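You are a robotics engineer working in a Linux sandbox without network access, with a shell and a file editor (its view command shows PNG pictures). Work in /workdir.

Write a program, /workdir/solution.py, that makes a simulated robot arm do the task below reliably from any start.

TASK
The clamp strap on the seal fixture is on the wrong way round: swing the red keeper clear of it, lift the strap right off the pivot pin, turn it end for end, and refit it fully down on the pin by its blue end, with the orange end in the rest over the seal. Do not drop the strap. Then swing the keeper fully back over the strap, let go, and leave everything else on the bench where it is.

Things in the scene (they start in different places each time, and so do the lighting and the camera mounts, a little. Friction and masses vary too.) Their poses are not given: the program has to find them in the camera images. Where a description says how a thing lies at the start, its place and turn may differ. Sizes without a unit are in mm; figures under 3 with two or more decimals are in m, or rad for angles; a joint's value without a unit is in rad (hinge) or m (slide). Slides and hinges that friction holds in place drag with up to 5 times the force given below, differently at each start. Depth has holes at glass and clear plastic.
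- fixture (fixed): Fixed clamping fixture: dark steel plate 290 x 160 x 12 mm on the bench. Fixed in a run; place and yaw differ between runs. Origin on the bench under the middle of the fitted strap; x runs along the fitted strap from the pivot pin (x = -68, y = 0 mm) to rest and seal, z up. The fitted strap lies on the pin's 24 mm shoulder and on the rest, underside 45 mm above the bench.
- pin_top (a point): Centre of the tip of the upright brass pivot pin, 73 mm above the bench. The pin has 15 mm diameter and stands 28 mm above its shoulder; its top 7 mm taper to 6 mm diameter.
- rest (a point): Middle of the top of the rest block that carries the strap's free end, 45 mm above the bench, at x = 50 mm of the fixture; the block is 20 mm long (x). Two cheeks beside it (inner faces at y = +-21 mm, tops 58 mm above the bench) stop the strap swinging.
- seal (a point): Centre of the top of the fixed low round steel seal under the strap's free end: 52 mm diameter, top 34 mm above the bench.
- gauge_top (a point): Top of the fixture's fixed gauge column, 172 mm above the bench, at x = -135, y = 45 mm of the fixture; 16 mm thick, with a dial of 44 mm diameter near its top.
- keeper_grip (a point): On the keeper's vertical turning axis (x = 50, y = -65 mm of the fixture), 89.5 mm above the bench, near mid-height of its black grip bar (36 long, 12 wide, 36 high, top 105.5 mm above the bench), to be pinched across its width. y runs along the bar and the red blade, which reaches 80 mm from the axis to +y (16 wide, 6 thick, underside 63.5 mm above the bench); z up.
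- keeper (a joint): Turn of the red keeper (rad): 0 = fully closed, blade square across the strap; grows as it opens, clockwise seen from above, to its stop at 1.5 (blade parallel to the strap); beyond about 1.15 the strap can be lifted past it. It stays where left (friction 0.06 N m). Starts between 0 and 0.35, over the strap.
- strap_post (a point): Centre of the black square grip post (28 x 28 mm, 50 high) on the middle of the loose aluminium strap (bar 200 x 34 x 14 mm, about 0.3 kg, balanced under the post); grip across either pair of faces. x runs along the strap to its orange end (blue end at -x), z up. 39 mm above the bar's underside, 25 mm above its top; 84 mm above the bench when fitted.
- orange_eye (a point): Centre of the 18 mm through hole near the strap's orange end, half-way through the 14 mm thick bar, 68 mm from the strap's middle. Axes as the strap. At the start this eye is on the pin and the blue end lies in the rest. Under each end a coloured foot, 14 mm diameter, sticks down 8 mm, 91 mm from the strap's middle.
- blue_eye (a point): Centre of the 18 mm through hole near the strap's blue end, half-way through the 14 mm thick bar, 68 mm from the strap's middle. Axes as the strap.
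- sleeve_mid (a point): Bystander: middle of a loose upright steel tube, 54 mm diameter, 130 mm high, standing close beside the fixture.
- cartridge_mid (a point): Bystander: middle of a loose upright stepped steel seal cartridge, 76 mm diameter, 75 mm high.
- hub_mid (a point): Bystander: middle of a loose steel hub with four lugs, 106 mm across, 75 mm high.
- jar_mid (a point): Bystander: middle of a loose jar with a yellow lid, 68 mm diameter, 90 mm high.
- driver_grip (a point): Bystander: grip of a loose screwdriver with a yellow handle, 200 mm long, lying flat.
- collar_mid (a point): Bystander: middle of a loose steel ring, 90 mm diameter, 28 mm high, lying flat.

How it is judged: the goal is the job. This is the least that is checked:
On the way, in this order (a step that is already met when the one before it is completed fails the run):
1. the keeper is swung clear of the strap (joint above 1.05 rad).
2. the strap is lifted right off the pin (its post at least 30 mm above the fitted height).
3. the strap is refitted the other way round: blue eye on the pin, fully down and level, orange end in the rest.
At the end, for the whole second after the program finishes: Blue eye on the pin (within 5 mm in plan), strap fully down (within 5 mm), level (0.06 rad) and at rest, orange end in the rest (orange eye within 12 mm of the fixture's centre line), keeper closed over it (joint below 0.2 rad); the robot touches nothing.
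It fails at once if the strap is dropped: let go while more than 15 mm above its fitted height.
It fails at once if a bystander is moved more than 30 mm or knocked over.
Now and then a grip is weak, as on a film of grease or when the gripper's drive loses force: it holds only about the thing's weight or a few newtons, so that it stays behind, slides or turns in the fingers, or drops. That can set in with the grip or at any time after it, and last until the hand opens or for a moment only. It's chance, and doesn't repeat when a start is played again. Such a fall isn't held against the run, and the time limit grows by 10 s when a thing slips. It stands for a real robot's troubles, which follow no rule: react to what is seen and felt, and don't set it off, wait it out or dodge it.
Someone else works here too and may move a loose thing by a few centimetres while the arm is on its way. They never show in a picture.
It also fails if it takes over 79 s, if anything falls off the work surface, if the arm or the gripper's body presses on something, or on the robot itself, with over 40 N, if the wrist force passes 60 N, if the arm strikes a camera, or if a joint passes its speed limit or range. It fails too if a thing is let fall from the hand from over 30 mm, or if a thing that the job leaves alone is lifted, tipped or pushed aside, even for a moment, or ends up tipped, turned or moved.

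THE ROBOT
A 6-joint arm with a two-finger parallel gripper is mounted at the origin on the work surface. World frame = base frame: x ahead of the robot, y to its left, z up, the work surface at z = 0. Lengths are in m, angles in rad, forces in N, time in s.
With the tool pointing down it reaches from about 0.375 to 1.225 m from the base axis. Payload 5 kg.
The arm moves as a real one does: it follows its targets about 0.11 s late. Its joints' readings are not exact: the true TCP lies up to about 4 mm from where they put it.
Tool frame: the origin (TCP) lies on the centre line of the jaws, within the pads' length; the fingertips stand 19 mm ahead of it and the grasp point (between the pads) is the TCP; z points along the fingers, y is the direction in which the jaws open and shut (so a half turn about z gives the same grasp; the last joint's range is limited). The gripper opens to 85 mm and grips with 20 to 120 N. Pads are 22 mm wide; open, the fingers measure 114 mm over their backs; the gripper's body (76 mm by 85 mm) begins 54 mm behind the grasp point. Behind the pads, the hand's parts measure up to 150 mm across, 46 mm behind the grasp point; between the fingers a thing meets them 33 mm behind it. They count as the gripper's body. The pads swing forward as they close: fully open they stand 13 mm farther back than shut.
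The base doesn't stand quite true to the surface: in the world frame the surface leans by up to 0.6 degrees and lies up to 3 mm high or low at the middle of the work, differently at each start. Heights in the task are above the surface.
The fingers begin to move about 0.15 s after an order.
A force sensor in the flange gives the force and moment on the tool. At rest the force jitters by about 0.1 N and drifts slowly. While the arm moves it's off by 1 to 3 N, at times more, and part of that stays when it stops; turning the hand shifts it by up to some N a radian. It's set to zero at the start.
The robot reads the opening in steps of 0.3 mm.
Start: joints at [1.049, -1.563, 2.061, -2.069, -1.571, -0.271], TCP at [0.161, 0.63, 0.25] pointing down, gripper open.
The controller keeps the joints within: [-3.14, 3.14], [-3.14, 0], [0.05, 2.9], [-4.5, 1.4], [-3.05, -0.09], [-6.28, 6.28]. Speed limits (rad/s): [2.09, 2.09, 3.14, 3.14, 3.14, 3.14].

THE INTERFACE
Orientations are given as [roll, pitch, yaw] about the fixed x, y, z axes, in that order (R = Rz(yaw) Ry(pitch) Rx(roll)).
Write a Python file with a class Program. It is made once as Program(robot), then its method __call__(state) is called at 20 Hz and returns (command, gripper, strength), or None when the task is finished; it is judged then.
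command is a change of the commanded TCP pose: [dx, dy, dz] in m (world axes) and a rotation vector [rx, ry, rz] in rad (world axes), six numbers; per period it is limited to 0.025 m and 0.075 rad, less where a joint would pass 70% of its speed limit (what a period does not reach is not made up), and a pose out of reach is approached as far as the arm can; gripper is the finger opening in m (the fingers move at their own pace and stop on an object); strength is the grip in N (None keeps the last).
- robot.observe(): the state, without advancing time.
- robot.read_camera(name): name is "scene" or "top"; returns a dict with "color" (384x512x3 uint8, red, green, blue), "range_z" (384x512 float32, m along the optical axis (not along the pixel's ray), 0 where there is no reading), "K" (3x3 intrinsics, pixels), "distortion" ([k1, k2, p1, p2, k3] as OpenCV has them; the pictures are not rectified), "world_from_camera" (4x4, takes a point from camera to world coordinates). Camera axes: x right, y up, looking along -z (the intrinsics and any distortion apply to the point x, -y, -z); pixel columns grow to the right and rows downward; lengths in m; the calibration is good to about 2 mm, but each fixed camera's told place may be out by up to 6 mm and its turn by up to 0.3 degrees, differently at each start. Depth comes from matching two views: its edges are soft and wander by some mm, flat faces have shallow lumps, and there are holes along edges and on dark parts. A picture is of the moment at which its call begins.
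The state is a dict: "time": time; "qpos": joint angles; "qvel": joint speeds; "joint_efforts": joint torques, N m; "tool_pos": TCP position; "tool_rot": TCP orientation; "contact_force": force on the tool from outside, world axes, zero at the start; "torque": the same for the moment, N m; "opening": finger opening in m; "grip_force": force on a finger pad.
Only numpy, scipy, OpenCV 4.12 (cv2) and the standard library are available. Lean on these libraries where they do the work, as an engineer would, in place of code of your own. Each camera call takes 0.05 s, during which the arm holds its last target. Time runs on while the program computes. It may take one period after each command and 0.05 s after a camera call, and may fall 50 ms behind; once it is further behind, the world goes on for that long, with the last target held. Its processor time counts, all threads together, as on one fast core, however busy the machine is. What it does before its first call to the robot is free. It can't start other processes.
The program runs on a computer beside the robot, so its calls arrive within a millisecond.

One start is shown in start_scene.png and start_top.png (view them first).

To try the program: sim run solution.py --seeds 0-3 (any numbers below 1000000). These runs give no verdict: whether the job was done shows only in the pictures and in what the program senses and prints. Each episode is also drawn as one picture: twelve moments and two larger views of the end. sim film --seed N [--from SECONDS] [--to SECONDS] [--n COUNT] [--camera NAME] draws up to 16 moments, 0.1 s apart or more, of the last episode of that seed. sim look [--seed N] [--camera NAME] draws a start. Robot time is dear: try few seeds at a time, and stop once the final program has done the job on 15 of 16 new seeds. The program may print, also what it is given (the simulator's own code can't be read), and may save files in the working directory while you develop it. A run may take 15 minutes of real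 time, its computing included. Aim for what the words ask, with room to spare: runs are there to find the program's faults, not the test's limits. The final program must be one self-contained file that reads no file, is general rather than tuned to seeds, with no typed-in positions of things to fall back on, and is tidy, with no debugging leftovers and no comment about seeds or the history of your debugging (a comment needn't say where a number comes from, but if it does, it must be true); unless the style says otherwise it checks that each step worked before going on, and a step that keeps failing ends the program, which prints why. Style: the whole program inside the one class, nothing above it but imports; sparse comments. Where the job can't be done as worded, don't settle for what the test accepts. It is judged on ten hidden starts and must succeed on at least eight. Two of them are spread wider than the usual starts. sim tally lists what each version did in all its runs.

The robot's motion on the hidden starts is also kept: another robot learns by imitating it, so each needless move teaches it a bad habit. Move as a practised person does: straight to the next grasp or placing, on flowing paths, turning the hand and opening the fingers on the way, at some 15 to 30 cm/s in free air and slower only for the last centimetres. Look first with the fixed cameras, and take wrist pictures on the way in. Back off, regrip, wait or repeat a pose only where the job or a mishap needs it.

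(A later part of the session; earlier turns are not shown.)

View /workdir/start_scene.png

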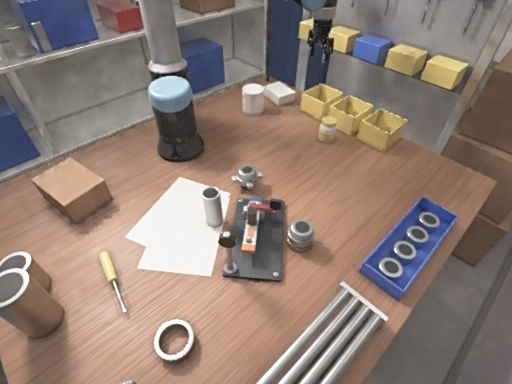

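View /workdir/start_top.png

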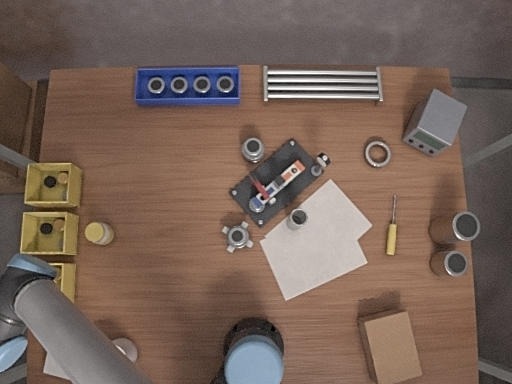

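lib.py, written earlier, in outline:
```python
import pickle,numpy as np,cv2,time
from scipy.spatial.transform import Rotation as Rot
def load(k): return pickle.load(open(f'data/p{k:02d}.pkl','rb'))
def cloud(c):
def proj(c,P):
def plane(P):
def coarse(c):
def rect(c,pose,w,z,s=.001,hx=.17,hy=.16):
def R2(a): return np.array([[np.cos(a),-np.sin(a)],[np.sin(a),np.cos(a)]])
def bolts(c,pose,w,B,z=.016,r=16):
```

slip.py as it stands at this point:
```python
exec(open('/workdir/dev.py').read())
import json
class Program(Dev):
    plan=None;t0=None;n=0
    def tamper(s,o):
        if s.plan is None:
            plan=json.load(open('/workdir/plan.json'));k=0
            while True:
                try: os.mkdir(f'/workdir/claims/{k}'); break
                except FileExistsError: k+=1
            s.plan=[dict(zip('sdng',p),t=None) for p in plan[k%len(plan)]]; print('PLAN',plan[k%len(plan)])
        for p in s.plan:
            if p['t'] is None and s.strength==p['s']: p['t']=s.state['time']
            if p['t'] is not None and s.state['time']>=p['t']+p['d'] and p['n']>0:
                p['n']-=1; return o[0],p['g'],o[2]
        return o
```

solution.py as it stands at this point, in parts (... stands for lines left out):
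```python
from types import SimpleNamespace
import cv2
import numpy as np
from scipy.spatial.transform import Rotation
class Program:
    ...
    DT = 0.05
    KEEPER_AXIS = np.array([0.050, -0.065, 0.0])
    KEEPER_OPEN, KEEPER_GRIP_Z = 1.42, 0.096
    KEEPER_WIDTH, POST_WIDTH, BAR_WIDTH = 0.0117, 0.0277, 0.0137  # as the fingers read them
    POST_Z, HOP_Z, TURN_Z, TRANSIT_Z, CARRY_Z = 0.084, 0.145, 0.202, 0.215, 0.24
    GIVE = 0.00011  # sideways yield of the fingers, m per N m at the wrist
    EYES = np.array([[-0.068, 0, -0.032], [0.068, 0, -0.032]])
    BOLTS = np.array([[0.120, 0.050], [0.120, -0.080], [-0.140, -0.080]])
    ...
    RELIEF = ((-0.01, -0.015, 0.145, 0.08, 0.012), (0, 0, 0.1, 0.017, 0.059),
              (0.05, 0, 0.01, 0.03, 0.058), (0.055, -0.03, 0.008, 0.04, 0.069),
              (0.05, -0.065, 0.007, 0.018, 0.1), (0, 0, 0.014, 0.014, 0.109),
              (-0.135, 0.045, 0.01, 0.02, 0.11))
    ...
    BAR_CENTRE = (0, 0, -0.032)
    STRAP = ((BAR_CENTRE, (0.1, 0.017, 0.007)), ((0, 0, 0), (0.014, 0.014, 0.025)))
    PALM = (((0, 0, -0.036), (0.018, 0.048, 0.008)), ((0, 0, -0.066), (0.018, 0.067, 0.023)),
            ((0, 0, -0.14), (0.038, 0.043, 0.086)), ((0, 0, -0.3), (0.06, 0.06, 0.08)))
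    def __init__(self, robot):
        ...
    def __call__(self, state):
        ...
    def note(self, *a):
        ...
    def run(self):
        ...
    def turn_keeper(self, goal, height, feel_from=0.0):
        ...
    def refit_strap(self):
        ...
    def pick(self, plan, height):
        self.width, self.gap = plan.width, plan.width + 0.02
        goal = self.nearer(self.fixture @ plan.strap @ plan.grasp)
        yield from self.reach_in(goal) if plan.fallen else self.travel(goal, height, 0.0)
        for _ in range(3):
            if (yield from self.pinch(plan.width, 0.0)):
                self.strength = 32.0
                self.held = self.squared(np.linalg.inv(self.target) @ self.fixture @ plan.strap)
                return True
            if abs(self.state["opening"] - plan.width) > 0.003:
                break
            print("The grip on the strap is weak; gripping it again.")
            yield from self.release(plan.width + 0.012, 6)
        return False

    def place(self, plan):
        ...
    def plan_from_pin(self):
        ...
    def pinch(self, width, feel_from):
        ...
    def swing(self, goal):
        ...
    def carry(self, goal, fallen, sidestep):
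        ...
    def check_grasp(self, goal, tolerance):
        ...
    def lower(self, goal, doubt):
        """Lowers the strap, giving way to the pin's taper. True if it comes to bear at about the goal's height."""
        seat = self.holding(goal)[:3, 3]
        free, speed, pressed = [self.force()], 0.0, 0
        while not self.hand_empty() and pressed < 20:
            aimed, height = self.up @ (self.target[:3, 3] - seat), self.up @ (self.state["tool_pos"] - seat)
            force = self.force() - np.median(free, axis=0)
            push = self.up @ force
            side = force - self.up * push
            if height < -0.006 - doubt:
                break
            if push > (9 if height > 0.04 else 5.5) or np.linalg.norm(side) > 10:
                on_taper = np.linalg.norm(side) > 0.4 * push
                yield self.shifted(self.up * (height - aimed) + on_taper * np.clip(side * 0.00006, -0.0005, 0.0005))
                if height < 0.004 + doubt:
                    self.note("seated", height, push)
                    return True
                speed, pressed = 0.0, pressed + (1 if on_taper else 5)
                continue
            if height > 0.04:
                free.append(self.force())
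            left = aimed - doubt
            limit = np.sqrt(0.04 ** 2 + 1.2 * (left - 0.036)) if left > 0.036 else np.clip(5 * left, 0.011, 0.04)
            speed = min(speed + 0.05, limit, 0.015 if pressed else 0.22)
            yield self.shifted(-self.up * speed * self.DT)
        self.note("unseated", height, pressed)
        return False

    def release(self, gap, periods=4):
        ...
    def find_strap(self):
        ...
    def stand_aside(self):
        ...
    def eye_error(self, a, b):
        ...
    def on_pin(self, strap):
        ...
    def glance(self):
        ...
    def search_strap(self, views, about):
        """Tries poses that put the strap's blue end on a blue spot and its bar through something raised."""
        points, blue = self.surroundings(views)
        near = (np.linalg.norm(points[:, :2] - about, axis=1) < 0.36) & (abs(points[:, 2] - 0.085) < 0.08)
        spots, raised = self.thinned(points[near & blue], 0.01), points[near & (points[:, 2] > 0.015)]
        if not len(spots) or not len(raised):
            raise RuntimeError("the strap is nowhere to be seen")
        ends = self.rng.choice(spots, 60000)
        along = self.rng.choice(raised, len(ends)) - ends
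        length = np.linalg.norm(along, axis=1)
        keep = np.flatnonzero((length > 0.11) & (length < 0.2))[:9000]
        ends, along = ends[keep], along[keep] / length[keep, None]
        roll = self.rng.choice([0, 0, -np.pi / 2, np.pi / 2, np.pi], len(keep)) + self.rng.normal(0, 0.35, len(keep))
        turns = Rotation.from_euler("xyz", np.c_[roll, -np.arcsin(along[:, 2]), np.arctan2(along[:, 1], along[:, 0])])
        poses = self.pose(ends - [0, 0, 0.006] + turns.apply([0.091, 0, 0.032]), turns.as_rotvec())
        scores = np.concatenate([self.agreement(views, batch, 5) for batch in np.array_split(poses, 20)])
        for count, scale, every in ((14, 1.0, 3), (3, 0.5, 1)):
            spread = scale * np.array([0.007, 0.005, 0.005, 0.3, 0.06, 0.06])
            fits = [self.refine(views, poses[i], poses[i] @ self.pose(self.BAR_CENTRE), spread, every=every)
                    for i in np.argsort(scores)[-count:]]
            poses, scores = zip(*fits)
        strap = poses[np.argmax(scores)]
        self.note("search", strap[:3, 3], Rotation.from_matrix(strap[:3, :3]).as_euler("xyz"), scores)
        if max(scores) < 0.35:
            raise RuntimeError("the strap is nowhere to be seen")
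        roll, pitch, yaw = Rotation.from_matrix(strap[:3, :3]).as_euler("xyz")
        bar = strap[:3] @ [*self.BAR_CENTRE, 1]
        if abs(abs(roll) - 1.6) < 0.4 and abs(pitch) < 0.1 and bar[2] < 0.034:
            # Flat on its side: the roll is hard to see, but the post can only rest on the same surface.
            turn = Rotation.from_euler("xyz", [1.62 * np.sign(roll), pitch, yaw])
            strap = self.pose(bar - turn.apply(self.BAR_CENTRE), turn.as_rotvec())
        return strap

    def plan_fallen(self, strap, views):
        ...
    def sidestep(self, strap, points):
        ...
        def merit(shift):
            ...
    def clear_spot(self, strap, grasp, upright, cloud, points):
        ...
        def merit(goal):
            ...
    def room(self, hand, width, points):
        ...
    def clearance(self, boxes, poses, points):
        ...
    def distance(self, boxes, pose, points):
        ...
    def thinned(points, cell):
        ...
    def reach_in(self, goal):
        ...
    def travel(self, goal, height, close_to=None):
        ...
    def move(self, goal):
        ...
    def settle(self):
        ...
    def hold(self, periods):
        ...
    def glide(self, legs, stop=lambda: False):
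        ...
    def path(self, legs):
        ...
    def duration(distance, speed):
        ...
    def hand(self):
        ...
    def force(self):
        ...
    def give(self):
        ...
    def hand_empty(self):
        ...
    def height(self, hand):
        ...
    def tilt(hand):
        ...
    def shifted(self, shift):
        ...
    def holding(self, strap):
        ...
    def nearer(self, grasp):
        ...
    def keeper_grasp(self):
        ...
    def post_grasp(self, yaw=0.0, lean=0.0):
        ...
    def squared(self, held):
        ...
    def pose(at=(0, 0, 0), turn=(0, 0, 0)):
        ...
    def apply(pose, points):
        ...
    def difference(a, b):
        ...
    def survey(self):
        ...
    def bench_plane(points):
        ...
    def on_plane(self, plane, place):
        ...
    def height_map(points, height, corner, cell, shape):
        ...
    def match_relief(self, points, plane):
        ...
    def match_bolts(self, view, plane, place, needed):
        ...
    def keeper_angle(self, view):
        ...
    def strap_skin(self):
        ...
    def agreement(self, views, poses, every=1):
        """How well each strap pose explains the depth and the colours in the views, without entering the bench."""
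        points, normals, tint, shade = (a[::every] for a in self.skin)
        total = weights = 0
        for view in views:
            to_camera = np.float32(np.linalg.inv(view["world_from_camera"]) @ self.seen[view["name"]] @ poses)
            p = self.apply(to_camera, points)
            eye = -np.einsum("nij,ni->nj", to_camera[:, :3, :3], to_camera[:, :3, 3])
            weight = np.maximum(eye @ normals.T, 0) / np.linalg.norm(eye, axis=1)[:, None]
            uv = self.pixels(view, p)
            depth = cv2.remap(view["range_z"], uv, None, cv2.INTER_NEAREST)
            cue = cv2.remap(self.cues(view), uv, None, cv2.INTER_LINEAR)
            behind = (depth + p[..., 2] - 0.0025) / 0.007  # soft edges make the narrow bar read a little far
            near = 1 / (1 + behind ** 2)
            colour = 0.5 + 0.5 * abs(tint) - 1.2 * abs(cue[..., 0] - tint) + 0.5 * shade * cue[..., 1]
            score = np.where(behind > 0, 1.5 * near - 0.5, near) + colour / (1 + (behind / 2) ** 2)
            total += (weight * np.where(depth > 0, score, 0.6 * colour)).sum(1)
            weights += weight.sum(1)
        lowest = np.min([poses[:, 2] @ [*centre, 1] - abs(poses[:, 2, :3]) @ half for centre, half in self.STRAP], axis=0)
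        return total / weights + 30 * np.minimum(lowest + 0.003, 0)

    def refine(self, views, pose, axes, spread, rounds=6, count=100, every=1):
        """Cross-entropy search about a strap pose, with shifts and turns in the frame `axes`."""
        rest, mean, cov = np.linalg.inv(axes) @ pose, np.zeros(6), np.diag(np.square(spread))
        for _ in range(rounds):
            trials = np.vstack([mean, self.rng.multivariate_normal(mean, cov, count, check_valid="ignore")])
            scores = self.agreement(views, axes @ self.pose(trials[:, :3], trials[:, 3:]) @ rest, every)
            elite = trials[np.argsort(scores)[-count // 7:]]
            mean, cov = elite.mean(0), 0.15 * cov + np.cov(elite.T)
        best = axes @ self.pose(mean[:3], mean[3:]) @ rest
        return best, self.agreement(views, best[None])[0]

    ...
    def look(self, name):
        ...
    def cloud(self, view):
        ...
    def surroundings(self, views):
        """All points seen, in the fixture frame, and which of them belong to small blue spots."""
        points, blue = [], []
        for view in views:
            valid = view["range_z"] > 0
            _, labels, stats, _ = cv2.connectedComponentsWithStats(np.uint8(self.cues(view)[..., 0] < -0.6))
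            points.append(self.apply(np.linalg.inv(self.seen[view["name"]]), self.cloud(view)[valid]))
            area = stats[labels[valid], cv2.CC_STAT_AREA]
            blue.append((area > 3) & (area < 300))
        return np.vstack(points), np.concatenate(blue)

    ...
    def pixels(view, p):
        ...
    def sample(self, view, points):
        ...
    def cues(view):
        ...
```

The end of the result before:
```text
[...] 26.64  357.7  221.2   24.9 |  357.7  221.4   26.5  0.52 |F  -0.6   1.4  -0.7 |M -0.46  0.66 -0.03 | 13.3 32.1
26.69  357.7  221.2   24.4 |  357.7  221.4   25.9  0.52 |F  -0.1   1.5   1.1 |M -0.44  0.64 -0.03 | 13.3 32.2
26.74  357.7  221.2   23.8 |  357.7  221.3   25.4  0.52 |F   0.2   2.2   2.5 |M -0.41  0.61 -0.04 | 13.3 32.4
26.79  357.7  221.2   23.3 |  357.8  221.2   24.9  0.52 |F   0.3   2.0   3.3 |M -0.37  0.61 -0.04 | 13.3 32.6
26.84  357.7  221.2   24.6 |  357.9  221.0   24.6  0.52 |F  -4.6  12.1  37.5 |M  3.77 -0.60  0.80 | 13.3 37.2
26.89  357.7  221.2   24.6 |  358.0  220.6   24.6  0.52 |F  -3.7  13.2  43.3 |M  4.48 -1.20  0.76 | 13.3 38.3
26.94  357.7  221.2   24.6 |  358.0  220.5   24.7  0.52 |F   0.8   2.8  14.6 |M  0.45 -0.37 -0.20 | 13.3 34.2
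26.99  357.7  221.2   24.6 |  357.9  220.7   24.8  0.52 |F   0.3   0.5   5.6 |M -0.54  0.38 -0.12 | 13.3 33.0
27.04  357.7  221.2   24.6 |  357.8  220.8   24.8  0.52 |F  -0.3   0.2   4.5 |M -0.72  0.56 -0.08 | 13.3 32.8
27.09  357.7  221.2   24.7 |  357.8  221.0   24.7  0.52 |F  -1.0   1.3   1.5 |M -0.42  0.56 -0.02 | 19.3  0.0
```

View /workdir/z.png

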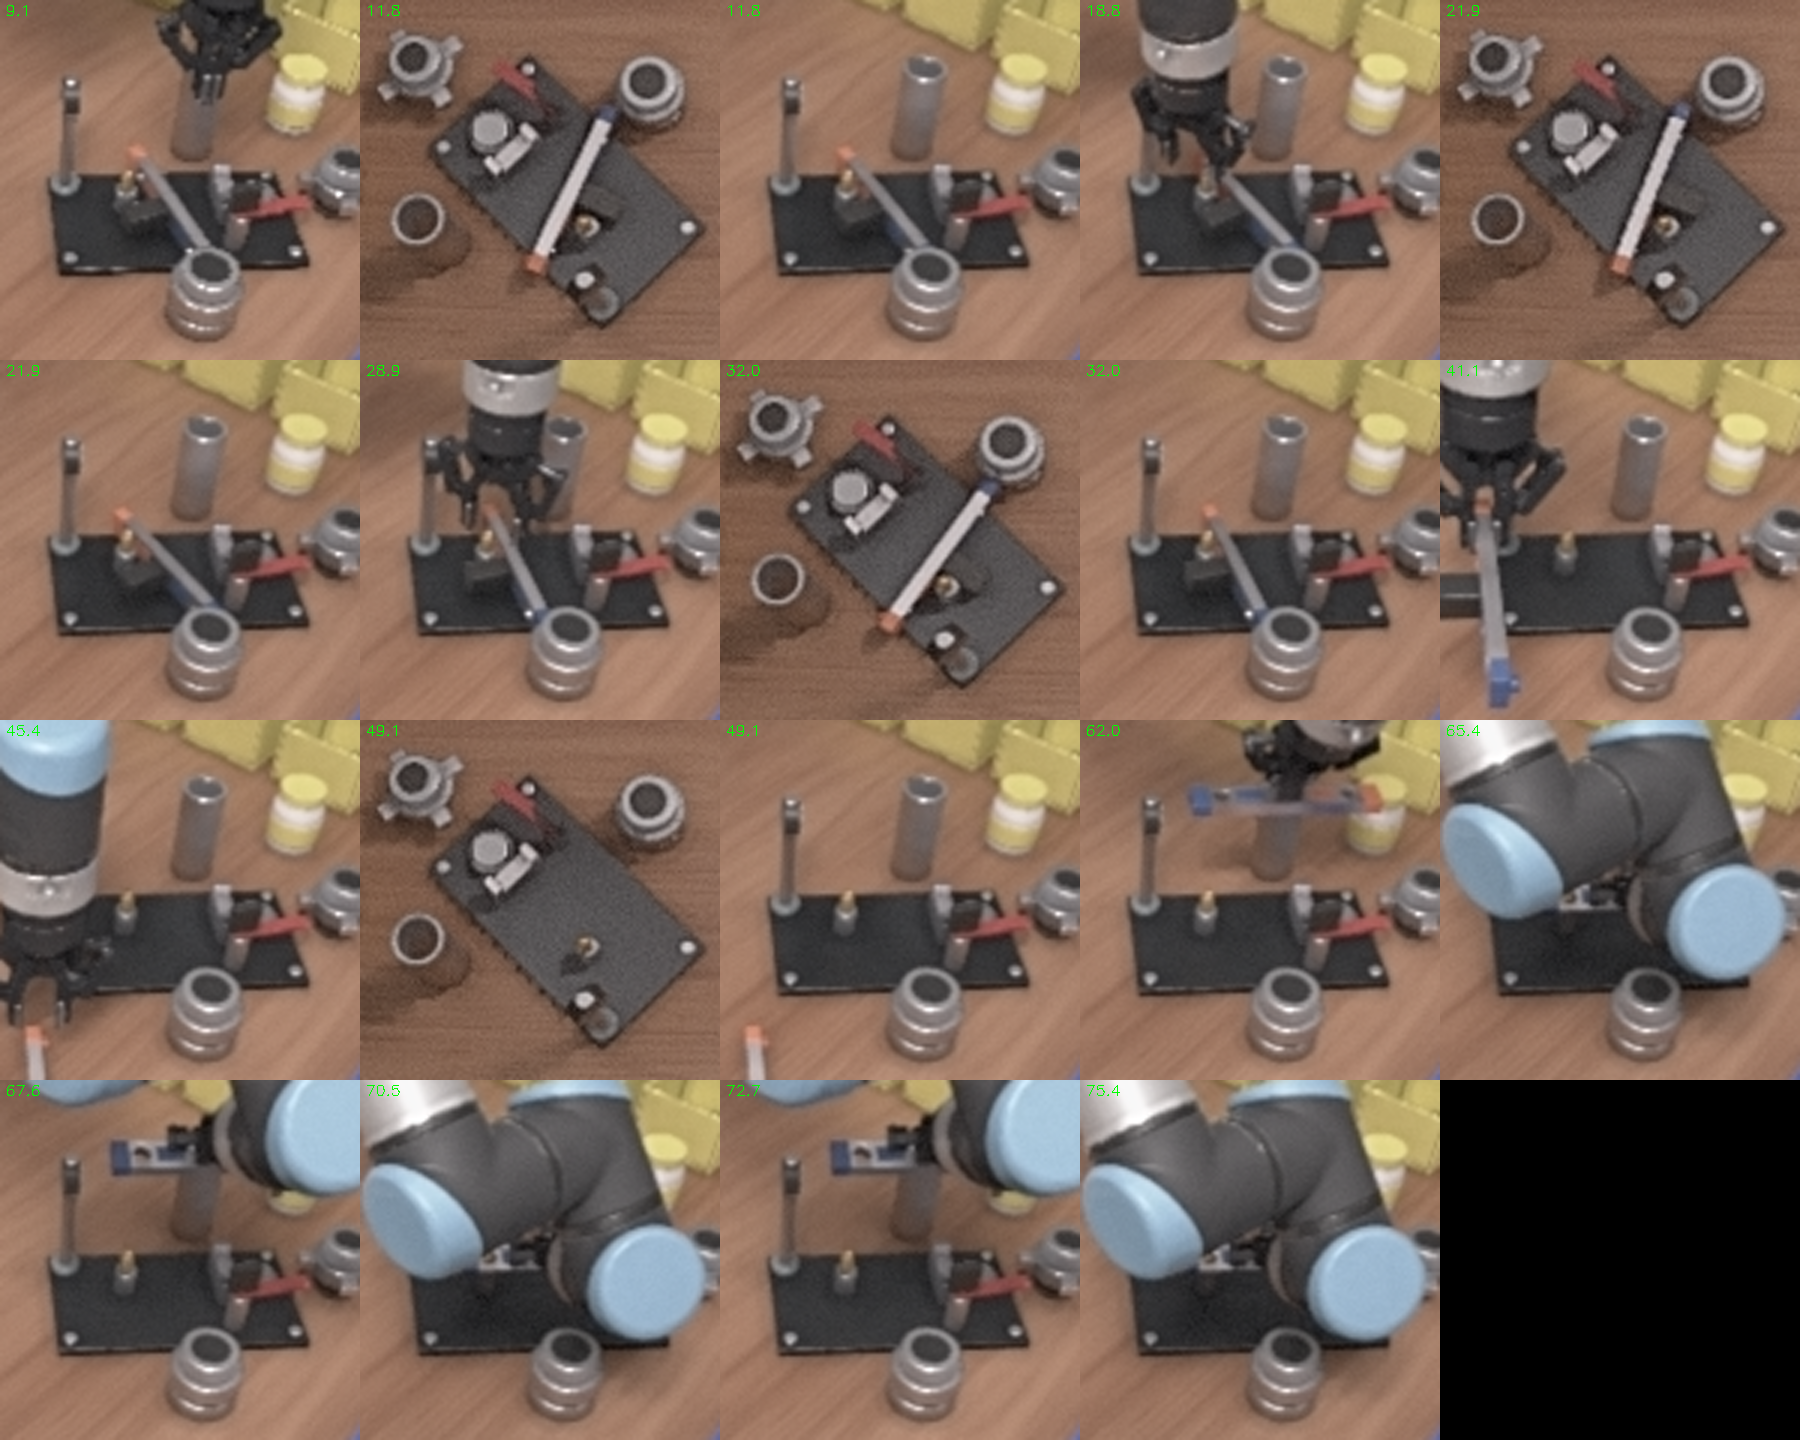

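```bash
cd /workdir; python3 - <<'E'
s=open('solution.py').read()
def rep(a,b,new):
    global s
    i=s.index(a);j=s.index(b,i);s=s[:i]+new+s[j:]
def sub(a,b):
    global s
    assert s.count(a)==1,(a,s.count(a));s=s.replace(a,b)
rep("        lowest = np.min(","    def refine(",'''        placed = self.apply(np.float32(poses), self.skin[0][:80])
        cx, cy, hx, hy, plate = self.RELIEF[0]
        floor = plate * ((abs(placed[..., 0] - cx) < hx - 0.005) & (abs(placed[..., 1] - cy) < hy - 0.005))
        return total / weights + 30 * np.minimum((placed[..., 2] - floor).min(1) + 0.002, 0)

''')
sub("without entering the bench.","without entering bench or plate.")
sub("self.strength = 32.0","self.strength = 60.0 if plan.fallen else 32.0")
sub('''            if push > (9 if height > 0.04 else 5.5) or''','''            arrived = height < 0.004 + 2 * doubt
            if push > (9 if height > 0.04 else 3.5 if arrived else 5.5) or''')
sub("                if height < 0.004 + doubt:","                if arrived:")
sub("np.clip(5 * left, 0.011, 0.04)","np.clip(5 * left, 0.01, 0.04)")
sub("if max(scores) < 0.35:","if max(scores) < 0.4:")
open('solution.py','w').write(s)
E
cat > t5.py <<'E'
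from lib import *
from solution import Program
import glob
for fn in sorted(glob.glob('logs/*_*.pkl')):
    d=pickle.load(open(fn,'rb'))
    if 'fixture' not in d: continue
    P=Program(None);P.seen=d['seen'];P.fixture=d['fixture'];P.up=P.fixture[:3,2]
    old=[a for t,a in d['notes'] if a[0]=='search'];k=0
    for i,v in enumerate(d['views']):
        if i and v[1]=='top' and k<len(old):
            out=[];P.note=lambda *a:out.append(a)
            V=[v[2],d['views'][i+1][2]]
            for r in range(2):
                try: P.search_strap(V,old[k][1][:2])
                except RuntimeError: pass
            print(fn[5:15],'old',old[k][1].round(3),old[k][2].round(2),'%.2f'%max(old[k][3]),*['| %s %s %.2f'%(o[1].round(3),o[2].round(2),max(o[3])) for o in out]);k+=1
E
OMP_NUM_THREADS=1 python3 t5.py
```

```text
17228_7877 old [-0.048  0.027  0.022] [-1.75  0.    0.63] 0.97 | [-0.052  0.025  0.026] [-1.64 -0.    0.64] 0.94 | [-0.052  0.024  0.025] [-1.66  0.    0.64] 0.95
32034_7877 old [ 0.009 -0.007  0.054] [ 0.06 -0.06 -1.46] 1.02 | [ 0.009 -0.007  0.054] [ 0.06 -0.05 -1.46] 1.02 | [ 0.009 -0.007  0.054] [ 0.06 -0.05 -1.46] 1.02
53449_8276 old [0.055 0.075 0.034] [-2.91 -0.65 -2.48] 0.50 | [0.055 0.074 0.035] [-2.88 -0.63 -2.5 ] 0.50 | [0.055 0.074 0.035] [-2.88 -0.64 -2.49] 0.49
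59000_7876 old [-0.046  0.022  0.024] [ 1.57  0.   -2.3 ] 0.97 | [-0.046  0.022  0.026] [ 1.57 -0.   -2.3 ] 0.91 | [-0.046  0.021  0.026] [ 1.58 -0.   -2.3 ] 0.91
60284_8273 old [-0.065 -0.06  -0.025] [3.07 0.01 2.96] 0.91 | [-0.042 -0.018  0.027] [-1.59  0.    2.06] 0.95 | [-0.042 -0.018  0.027] [-1.59  0.    2.06] 0.95
68486_8729 old [-0.044  0.028  0.023] [ 1.71 -0.   -2.35] 0.94 | [-0.047  0.026  0.026] [ 1.63 -0.   -2.34] 0.90 | [-0.046  0.027  0.026] [ 1.63 -0.   -2.34] 0.90
68486_8830 old [-0.049  0.03   0.023] [ 1.71 -0.01 -2.34] 0.92 | [-0.049  0.03   0.026] [ 1.66 -0.01 -2.34] 0.89 | [-0.049  0.03   0.026] [ 1.65 -0.02 -2.35] 0.89
68486_8830 old [0.297 0.185 0.014] [1.6  0.   1.56] 0.83 | [0.297 0.185 0.015] [1.58 0.   1.56] 0.82 | [0.297 0.185 0.014] [1.59 0.   1.56] 0.82
68486_8830 old [0.297 0.184 0.014] [1.62 0.01 1.55] 0.81 | [0.296 0.183 0.014] [1.62 0.   1.56] 0.80 | [0.296 0.183 0.014] [1.61 0.   1.55] 0.79
91570_8569 old [-0.029 -0.022  0.023] [-1.7   0.02  1.93] 0.82 | [-0.03  -0.022  0.025] [-1.65  0.01  1.93] 0.80 | [-0.031 -0.022  0.025] [-1.64  0.01  1.93] 0.81
91570_8729 old [0.053 0.078 0.019] [ 1.76 -0.02 -3.08] 0.87 | [0.053 0.078 0.02 ] [ 1.79 -0.   -3.07] 0.85 | [0.053 0.077 0.02 ] [ 1.82 -0.   -3.07] 0.85
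91570_8829 old [-0.095 -0.024  0.039] [-0.03  0.01  2.47] 0.61 | [-0.06  -0.018  0.025] [-1.66  0.02  1.95] 0.60 | [-0.005  0.013  0.026] [1.62 0.   1.95] 0.44
91570_8829 old [-0.084 -0.043  0.038] [0.02 0.02 2.6 ] 0.66 | [-0.055 -0.023  0.025] [-1.64  0.    1.98] 0.61 | [-0.058 -0.02   0.028] [-1.58  0.01  1.99] 0.53
91570_8829 old [-0.065 -0.028  0.021] [-1.79  0.    1.74] 0.80 | [-0.065 -0.027  0.026] [-1.65 -0.    1.74] 0.75 | [-0.065 -0.027  0.026] [-1.65 -0.01  1.74] 0.76
91570_8829 old [-0.218 -0.262  0.013] [-1.61 -0.    1.56] 0.99 | [-0.218 -0.261  0.013] [-1.62  0.    1.56] 0.98 | [-0.218 -0.262  0.013] [-1.63  0.    1.56] 0.97
92417_8730 old [-0.037 -0.036  0.031] [ 1.45 -0.   -0.97] 0.85 | [-0.037 -0.036  0.031] [ 1.46 -0.   -0.97] 0.85 | [-0.037 -0.037  0.031] [ 1.48 -0.   -0.97] 0.85
92417_8830 old [-0.04  -0.038  0.022] [ 1.75 -0.01 -1.07] 0.82 | [-0.043 -0.035  0.028] [ 1.55 -0.02 -1.08] 0.82 | [-0.042 -0.037  0.027] [ 1.6   0.   -1.08] 0.80
92417_8830 old [0.336 0.166 0.013] [1.61 0.   0.52] 0.87 | [0.336 0.166 0.014] [ 1.61 -0.    0.52] 0.85 | [0.336 0.166 0.013] [ 1.62 -0.    0.52] 0.85
93483_8568 old [-0.038  0.03   0.027] [ 1.5  -0.01 -2.51] 0.86 | [-0.039  0.03   0.029] [ 1.51 -0.01 -2.51] 0.83 | [-0.038  0.03   0.029] [ 1.52 -0.01 -2.51] 0.83
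93483_8730 old [-0.001  0.     0.053] [-0.05 -0.05 -1.71] 1.12 | [-0.001  0.     0.053] [-0.04 -0.05 -1.71] 1.12 | [-0.001  0.     0.053] [-0.05 -0.05 -1.71] 1.12
94675_8274 old [0.017 0.056 0.024] [-1.64  0.01 -1.15] 0.94 | [0.017 0.056 0.025] [-1.64 -0.   -1.15] 0.91 | [0.017 0.056 0.025] [-1.63 -0.   -1.15] 0.92
94675_8274 old [0.357 0.095 0.022] [-1.28  0.01 -1.57] 0.88 | [0.356 0.097 0.016] [-1.56  0.   -1.57] 0.85 | [0.356 0.097 0.015] [-1.57  0.   -1.57] 0.84
94675_8274 old [0.001 0.001 0.083] [-0.08  0.01  0.  ] 0.96 | [0.001 0.002 0.083] [-0.12  0.01  0.  ] 0.96 | [0.001 0.002 0.083] [-0.12  0.01  0.  ] 0.95
```

```bash
cd /workdir; python3 - <<'E'
s=open('solution.py').read()
def sub(a,b):
    global s
    assert s.count(a)==1,(a,s.count(a));s=s.replace(a,b)
sub("(length > 0.11) & (length < 0.2))[:9000]","(length > 0.1) & (length < 0.2))[:12000]")
sub('''        poses = self.pose(ends - [0, 0, 0.006] + turns.apply([0.091, 0, 0.032]), turns.as_rotvec())
''','''        to_post = self.rng.choice([[0.091, 0, 0.032], [0.091, 0, 0.032], [0.039, 0, 0.028]], len(keep))
        poses = self.pose(ends - [0, 0, 0.005] + turns.apply(to_post), turns.as_rotvec())
''')
sub("put the strap's blue end on a blue spot","put the strap's blue end or patch on a blue spot")
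sub("((14, 1.0, 3), (3, 0.5, 1))","((20, 1.0, 4), (6, 1.0, 2), (2, 0.4, 1))")
sub("[..., 0] < -0.6))","[..., 0] < -0.45))")
open('solution.py','w').write(s)
E
OMP_NUM_THREADS=1 python3 t5.py | cut -c1-11,12-200 | awk '{print}' | grep -e 91570 -e 60284 -e 92417
rm -rf claims/*; echo '[[[32,1.3,6,0.031]],[[32,0.7,6,0.031]],[[32,2.0,6,0.031]],[[32,2.5,6,0.031]]]' > plan.json
sim run slip.py --seeds 18-21 | grep -v -e bolts -e survey -e options -e swung
```

```text
60284_8273 old [-0.065 -0.06  -0.025] [3.07 0.01 2.96] 0.91 | [-0.042 -0.018  0.027] [-1.59  0.    2.06] 0.95 | [-0.042 -0.018  0.027] [-1.58  0.    2.06] 0.95
91570_8569 old [-0.029 -0.022  0.023] [-1.7   0.02  1.93] 0.82 | [-0.031 -0.021  0.025] [-1.64  0.01  1.94] 0.79 | [-0.031 -0.022  0.025] [-1.64  0.01  1.93] 0.80
91570_8729 old [0.053 0.078 0.019] [ 1.76 -0.02 -3.08] 0.87 | [0.053 0.078 0.02 ] [ 1.8  -0.   -3.07] 0.85 | [0.053 0.078 0.02 ] [ 1.81 -0.   -3.07] 0.85
91570_8829 old [-0.095 -0.024  0.039] [-0.03  0.01  2.47] 0.61 | [-0.054 -0.031  0.026] [-1.64  0.01  1.94] 0.77 | [-0.054 -0.031  0.026] [-1.63  0.01  1.94] 0.77
91570_8829 old [-0.084 -0.043  0.038] [0.02 0.02 2.6 ] 0.66 | [-0.051 -0.033  0.025] [-1.63  0.    2.02] 0.72 | [-0.051 -0.033  0.026] [-1.61  0.    2.01] 0.72
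91570_8829 old [-0.065 -0.028  0.021] [-1.79  0.    1.74] 0.80 | [-0.066 -0.026  0.026] [-1.65 -0.01  1.75] 0.76 | [-0.066 -0.026  0.026] [-1.65 -0.01  1.75] 0.77
91570_8829 old [-0.218 -0.262  0.013] [-1.61 -0.    1.56] 0.99 | [-0.218 -0.262  0.013] [-1.63  0.    1.57] 0.97 | [-0.218 -0.262  0.014] [-1.62  0.    1.56] 0.97
92417_8730 old [-0.037 -0.036  0.031] [ 1.45 -0.   -0.97] 0.85 | [-0.037 -0.036  0.03 ] [ 1.48 -0.   -0.97] 0.84 | [-0.037 -0.036  0.031] [ 1.48 -0.   -0.97] 0.84
92417_8830 old [-0.04  -0.038  0.022] [ 1.75 -0.01 -1.07] 0.82 | [-0.042 -0.038  0.026] [ 1.62 -0.   -1.07] 0.80 | [-0.042 -0.038  0.026] [ 1.61 -0.   -1.08] 0.81
92417_8830 old [0.336 0.166 0.013] [1.61 0.   0.52] 0.87 | [0.335 0.166 0.014] [ 1.61 -0.    0.52] 0.85 | [0.336 0.166 0.013] [ 1.62 -0.    0.52] 0.85
seed 18: ran (53.68 s, 2.62 s of it while the program computed)
  peaks (forces smoothed over 0.04 s; joint_speed as a share of its limit): {'wrist_N': 37.89, 'joint_speed': 0.46}
  printed:
    tag 41343_9255
    PLAN [[32, 2.5, 6, 0.031]]
    The strap is not in the hand; looking for it.
    10.65 glance [0.018577534705400467, -0.08071701228618622] (array([-0.001 , -0.0006, -0.0213]), array([ 0.    , -0.1256, -0.0083]))
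    13.30 search [ 0.0077 -0.0843  0.0312] [ 1.7703 -0.2154  0.8994] (0.9020050764083862, 0.9017083048820496)
    13.30 plan -0.003686929422054258 2 0.0137 [ 0.0399  0.0085 -0.0337] 1.5707963267948968 [-0.2475 -0.2475  0.017 ] [-0.008  0.016  0.   ]
    22.90 grasp (array([0.0003, 0.0006, 0.0006]), array([ 0.0384, -0.0222, -0.    ])) 0.0036797838813857216 0.4788149297237396 [0.4497]
    25.95 seated -0.00019887419533498585 23.112077708122218
    27.20 glance [-0.0971098467707634, -0.14779789745807648] (array([ 0.0021,  0.0003, -0.0189]), array([ 0.    , -0.0302, -0.0878]))
    31.15 search [-0.2453 -0.2485  0.0209] [ 1.3825 -0.0132  1.0672] (0.8940710425376892, 0.8834168910980225)
    31.15 plan 0.02515554806500092 0 0.0277 [0.0001 0.009  0.0046] 0.6 [0.    0.    0.084] [0. 0. 0.]
    43.58 grasp (array([-0.    ,  0.0062, -0.0057]), array([ 0.0632,  0.    , -0.    ])) 0.009974556736758408 0.6835331916809082 [0.198]
    The strap sits 10 mm off in the hand; correcting.
    45.92 seated 0.0029527481642195835 7.1758860429358124
    47.17 glance [0.853039562702179, 0.5663464069366455] (array([ 0.0041,  0.0015, -0.0014]), array([0.    , 0.0284, 0.0124]))
    Done: strap refitted, keeper closed.
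seed 19: ran (69.08 s, 4.03 s of it while the program computed)
  peaks (forces smoothed over 0.04 s; joint_speed as a share of its limit): {'wrist_N': 24.49, 'joint_speed': 0.64}
  printed:
    tag 04235_9255
    PLAN [[32, 2.0, 6, 0.031]]
    The strap is not in the hand; looking for it.
    9.93 glance [0.04563600569963455, -0.004186154808849096] (array([ 0.0032,  0.0043, -0.0191]), array([ 0.    ,  0.0178, -0.0475]))
    12.53 search [-0.0514  0.0273  0.0254] [-1.6075  0.0035  1.1424] (0.7825078450143337, 0.7904586501419544)
    12.53 plan 0.017502616531149012 2 0.0137 [ 0.038  -0.009  -0.0324] 1.5707963267948968 [-0.2475 -0.2475  0.017 ] [ 0.016 -0.008  0.   ]
    22.05 grasp (array([0.001 , 0.0018, 0.003 ]), array([ 0.0166, -0.0096, -0.    ])) 0.004766882061485646 0.5672363638877869 [0.5254]
    The strap sits 5 mm off in the hand; correcting.
    25.05 seated 0.002250157318453863 6.9574127942232895
    26.30 glance [-0.13402798771858215, -0.17828190326690674] (array([-0.0007,  0.0033, -0.0206]), array([-0.    , -0.0663, -0.0142]))
    30.15 search [-0.2495 -0.2495  0.0134] [-1.6639 -0.0048  1.0599] (0.9234071373939514, 0.9289935827255249)
    30.15 plan 0.08292120893188246 0 0.0277 [ 0.     -0.009   0.0046] 0.5999999999999998 [0.    0.    0.084] [0. 0. 0.]
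    The strap is not in the hand; looking for it.
    38.92 glance [-0.1940809041261673, -0.17146776616573334] (array([ 0.0027,  0.0011, -0.0166]), array([-0.0114, -0.    , -3.1407]))
    42.87 search [-0.2493 -0.2477  0.0132] [-1.6587 -0.0016  1.0707] (0.8975750207901001, 0.8888973593711853)
    42.87 plan 0.08364303709250942 0 0.0277 [ 0.     -0.009   0.0046] 0.5999999999999995 [0.    0.    0.084] [0. 0. 0.]
    55.30 grasp (array([-0.    ,  0.0055, -0.0069]), array([-0.2197, -0.    ,  0.0001])) 0.006324258734778373 0.7002878785133362 [0.4866]
    The strap sits 6 mm off in the hand; correcting.
    57.65 seated 0.006840908499953765 4.075761733942551
    58.90 glance [0.39308926463127136, 0.23606613278388977] (array([ 0.0042,  0.0004, -0.0004]), array([ 0.    , -0.0024, -0.042 ]))
    61.90 search [0.0024 0.0019 0.0823] [-0.071  -0.001  -0.0081] (0.8624019026756287, 0.8567886352539062)
    Done: strap refitted, keeper closed.
seed 20: ran (52.17 s, 2.32 s of it while the program computed)
  peaks (forces smoothed over 0.04 s; joint_speed as a share of its limit): {'wrist_N': 20.33, 'joint_speed': 0.45}
  printed:
    tag 88447_9255
    PLAN [[32, 1.3, 6, 0.031]]
    The strap is not in the hand; looking for it.
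    9.61 glance [0.11888949573040009, 0.11663825809955597] (array([ 0.0073, -0.0007, -0.0193]), array([ 0.    ,  0.0544, -0.0422]))
    12.26 search [-0.0253  0.0524  0.026 ] [ 1.5936 -0.0089 -1.9335] (0.8402937397360801, 0.8443185955286026)
    12.26 plan -0.0008328218077890137 2 0.0137 [ 0.0381  0.009  -0.0324] 1.5707963267948968 [ 0.4125 -0.0675  0.017 ] [ 0.016 -0.008  0.   ]
    22.56 grasp (array([ 0.0023, -0.0039, -0.0003]), array([0.0616, 0.0356, 0.    ])) 0.006679957076218448 0.37227141857147217 [0.3108]
    The strap sits 7 mm off in the hand; correcting.
    25.56 seated 0.004127294386108249 5.261913199611788
    26.81 glance [0.009809039533138275, -0.055450551211833954] (array([ 0.0024,  0.0035, -0.0217]), array([-0.    ,  0.0062, -0.0507]))
    30.01 search [ 0.4102 -0.0653  0.0136] [ 1.6149  0.0007 -1.061 ] (0.7859595077484847, 0.7903849123418332)
    30.01 plan 0.037076752074422445 0 0.0277 [-0.      0.009   0.0046] 0.6 [0.    0.    0.084] [0. 0. 0.]
    41.97 grasp (array([-0.    ,  0.0047,  0.0022]), array([ 0.0829, -0.    ,  0.    ])) 0.007755999224296433 0.7326350808143616 [0.4722]
    The strap sits 8 mm off in the hand; correcting.
    44.42 seated 0.0028670494341481606 8.485678622052554
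    45.67 glance [1.0275650024414062, 0.5431916117668152] (array([ 0.002 , -0.0028,  0.    ]), array([ 0.    ,  0.0188, -0.0058]))
    Done: strap refitted, keeper closed.
seed 21: ran (55.24 s, 2.54 s of it while the program computed)
  peaks (forces smoothed over 0.04 s; joint_speed as a share of its limit): {'wrist_N': 22.49, 'joint_speed': 0.68}
  printed:
    tag 70012_9255
    PLAN [[32, 0.7, 6, 0.031]]
    The strap is not in the hand; looking for it.
    9.03 glance [-0.021076088771224022, -0.06505846232175827] (array([ 0.0031,  0.0036, -0.0219]), array([ 0.    ,  0.0153, -0.0406]))
    11.73 search [0.0071 0.0656 0.0311] [1.913  0.2831 2.4976] (0.9586620926856995, 0.9666447639465332)
    11.73 plan 0.004721201512562882 2 0.0137 [-0.0404  0.0077 -0.0347] 1.5707963267948968 [-0.3075 -0.0525  0.017 ] [ 0.016 -0.008  0.   ]
    21.93 grasp (array([0.0013, 0.0022, 0.0021]), array([ 0.0227, -0.0131, -0.    ])) 0.004653427421828587 0.7242862582206726 [0.641]
    The strap sits 5 mm off in the hand; correcting.
    25.03 seated 0.0016980916296461877 6.013524140979645
    26.28 glance [-0.019302280619740486, -0.0794275775551796] (array([ 0.0023, -0.    , -0.0236]), array([ 0.    , -0.0091, -0.0774]))
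    29.78 search [-0.3104 -0.0526  0.0138] [ 1.6333 -0.003  -2.0828] (1.0761406421661377, 1.0765583515167236)
    29.78 plan 0.03705355263509747 0 0.0277 [0.     0.009  0.0046] 0.6000000000000001 [0.    0.    0.084] [0. 0. 0.]
    44.89 grasp (array([-0.    ,  0.0041,  0.001 ]), array([-0.0598, -0.    ,  0.    ])) 0.0024260839716792105 0.8221217393875122 [0.7018]
    The strap sits 2 mm off in the hand; correcting.
    47.54 seated 0.00040856550458376415 8.362770557013313
    48.79 glance [1.1470345258712769, 0.6459670662879944] (array([ 0.0023,  0.0005, -0.0002]), array([-0.    ,  0.0237, -0.003 ]))
    Done: strap refitted, keeper closed.
seed 18 drawn, picture: /workdir/pics/film_46_18.png
seed 19 drawn, picture: /workdir/pics/film_46_19.png
seed 20 drawn, picture: /workdir/pics/film_46_20.png
seed 21 drawn, picture: /workdir/pics/film_46_21.png
4 run
```

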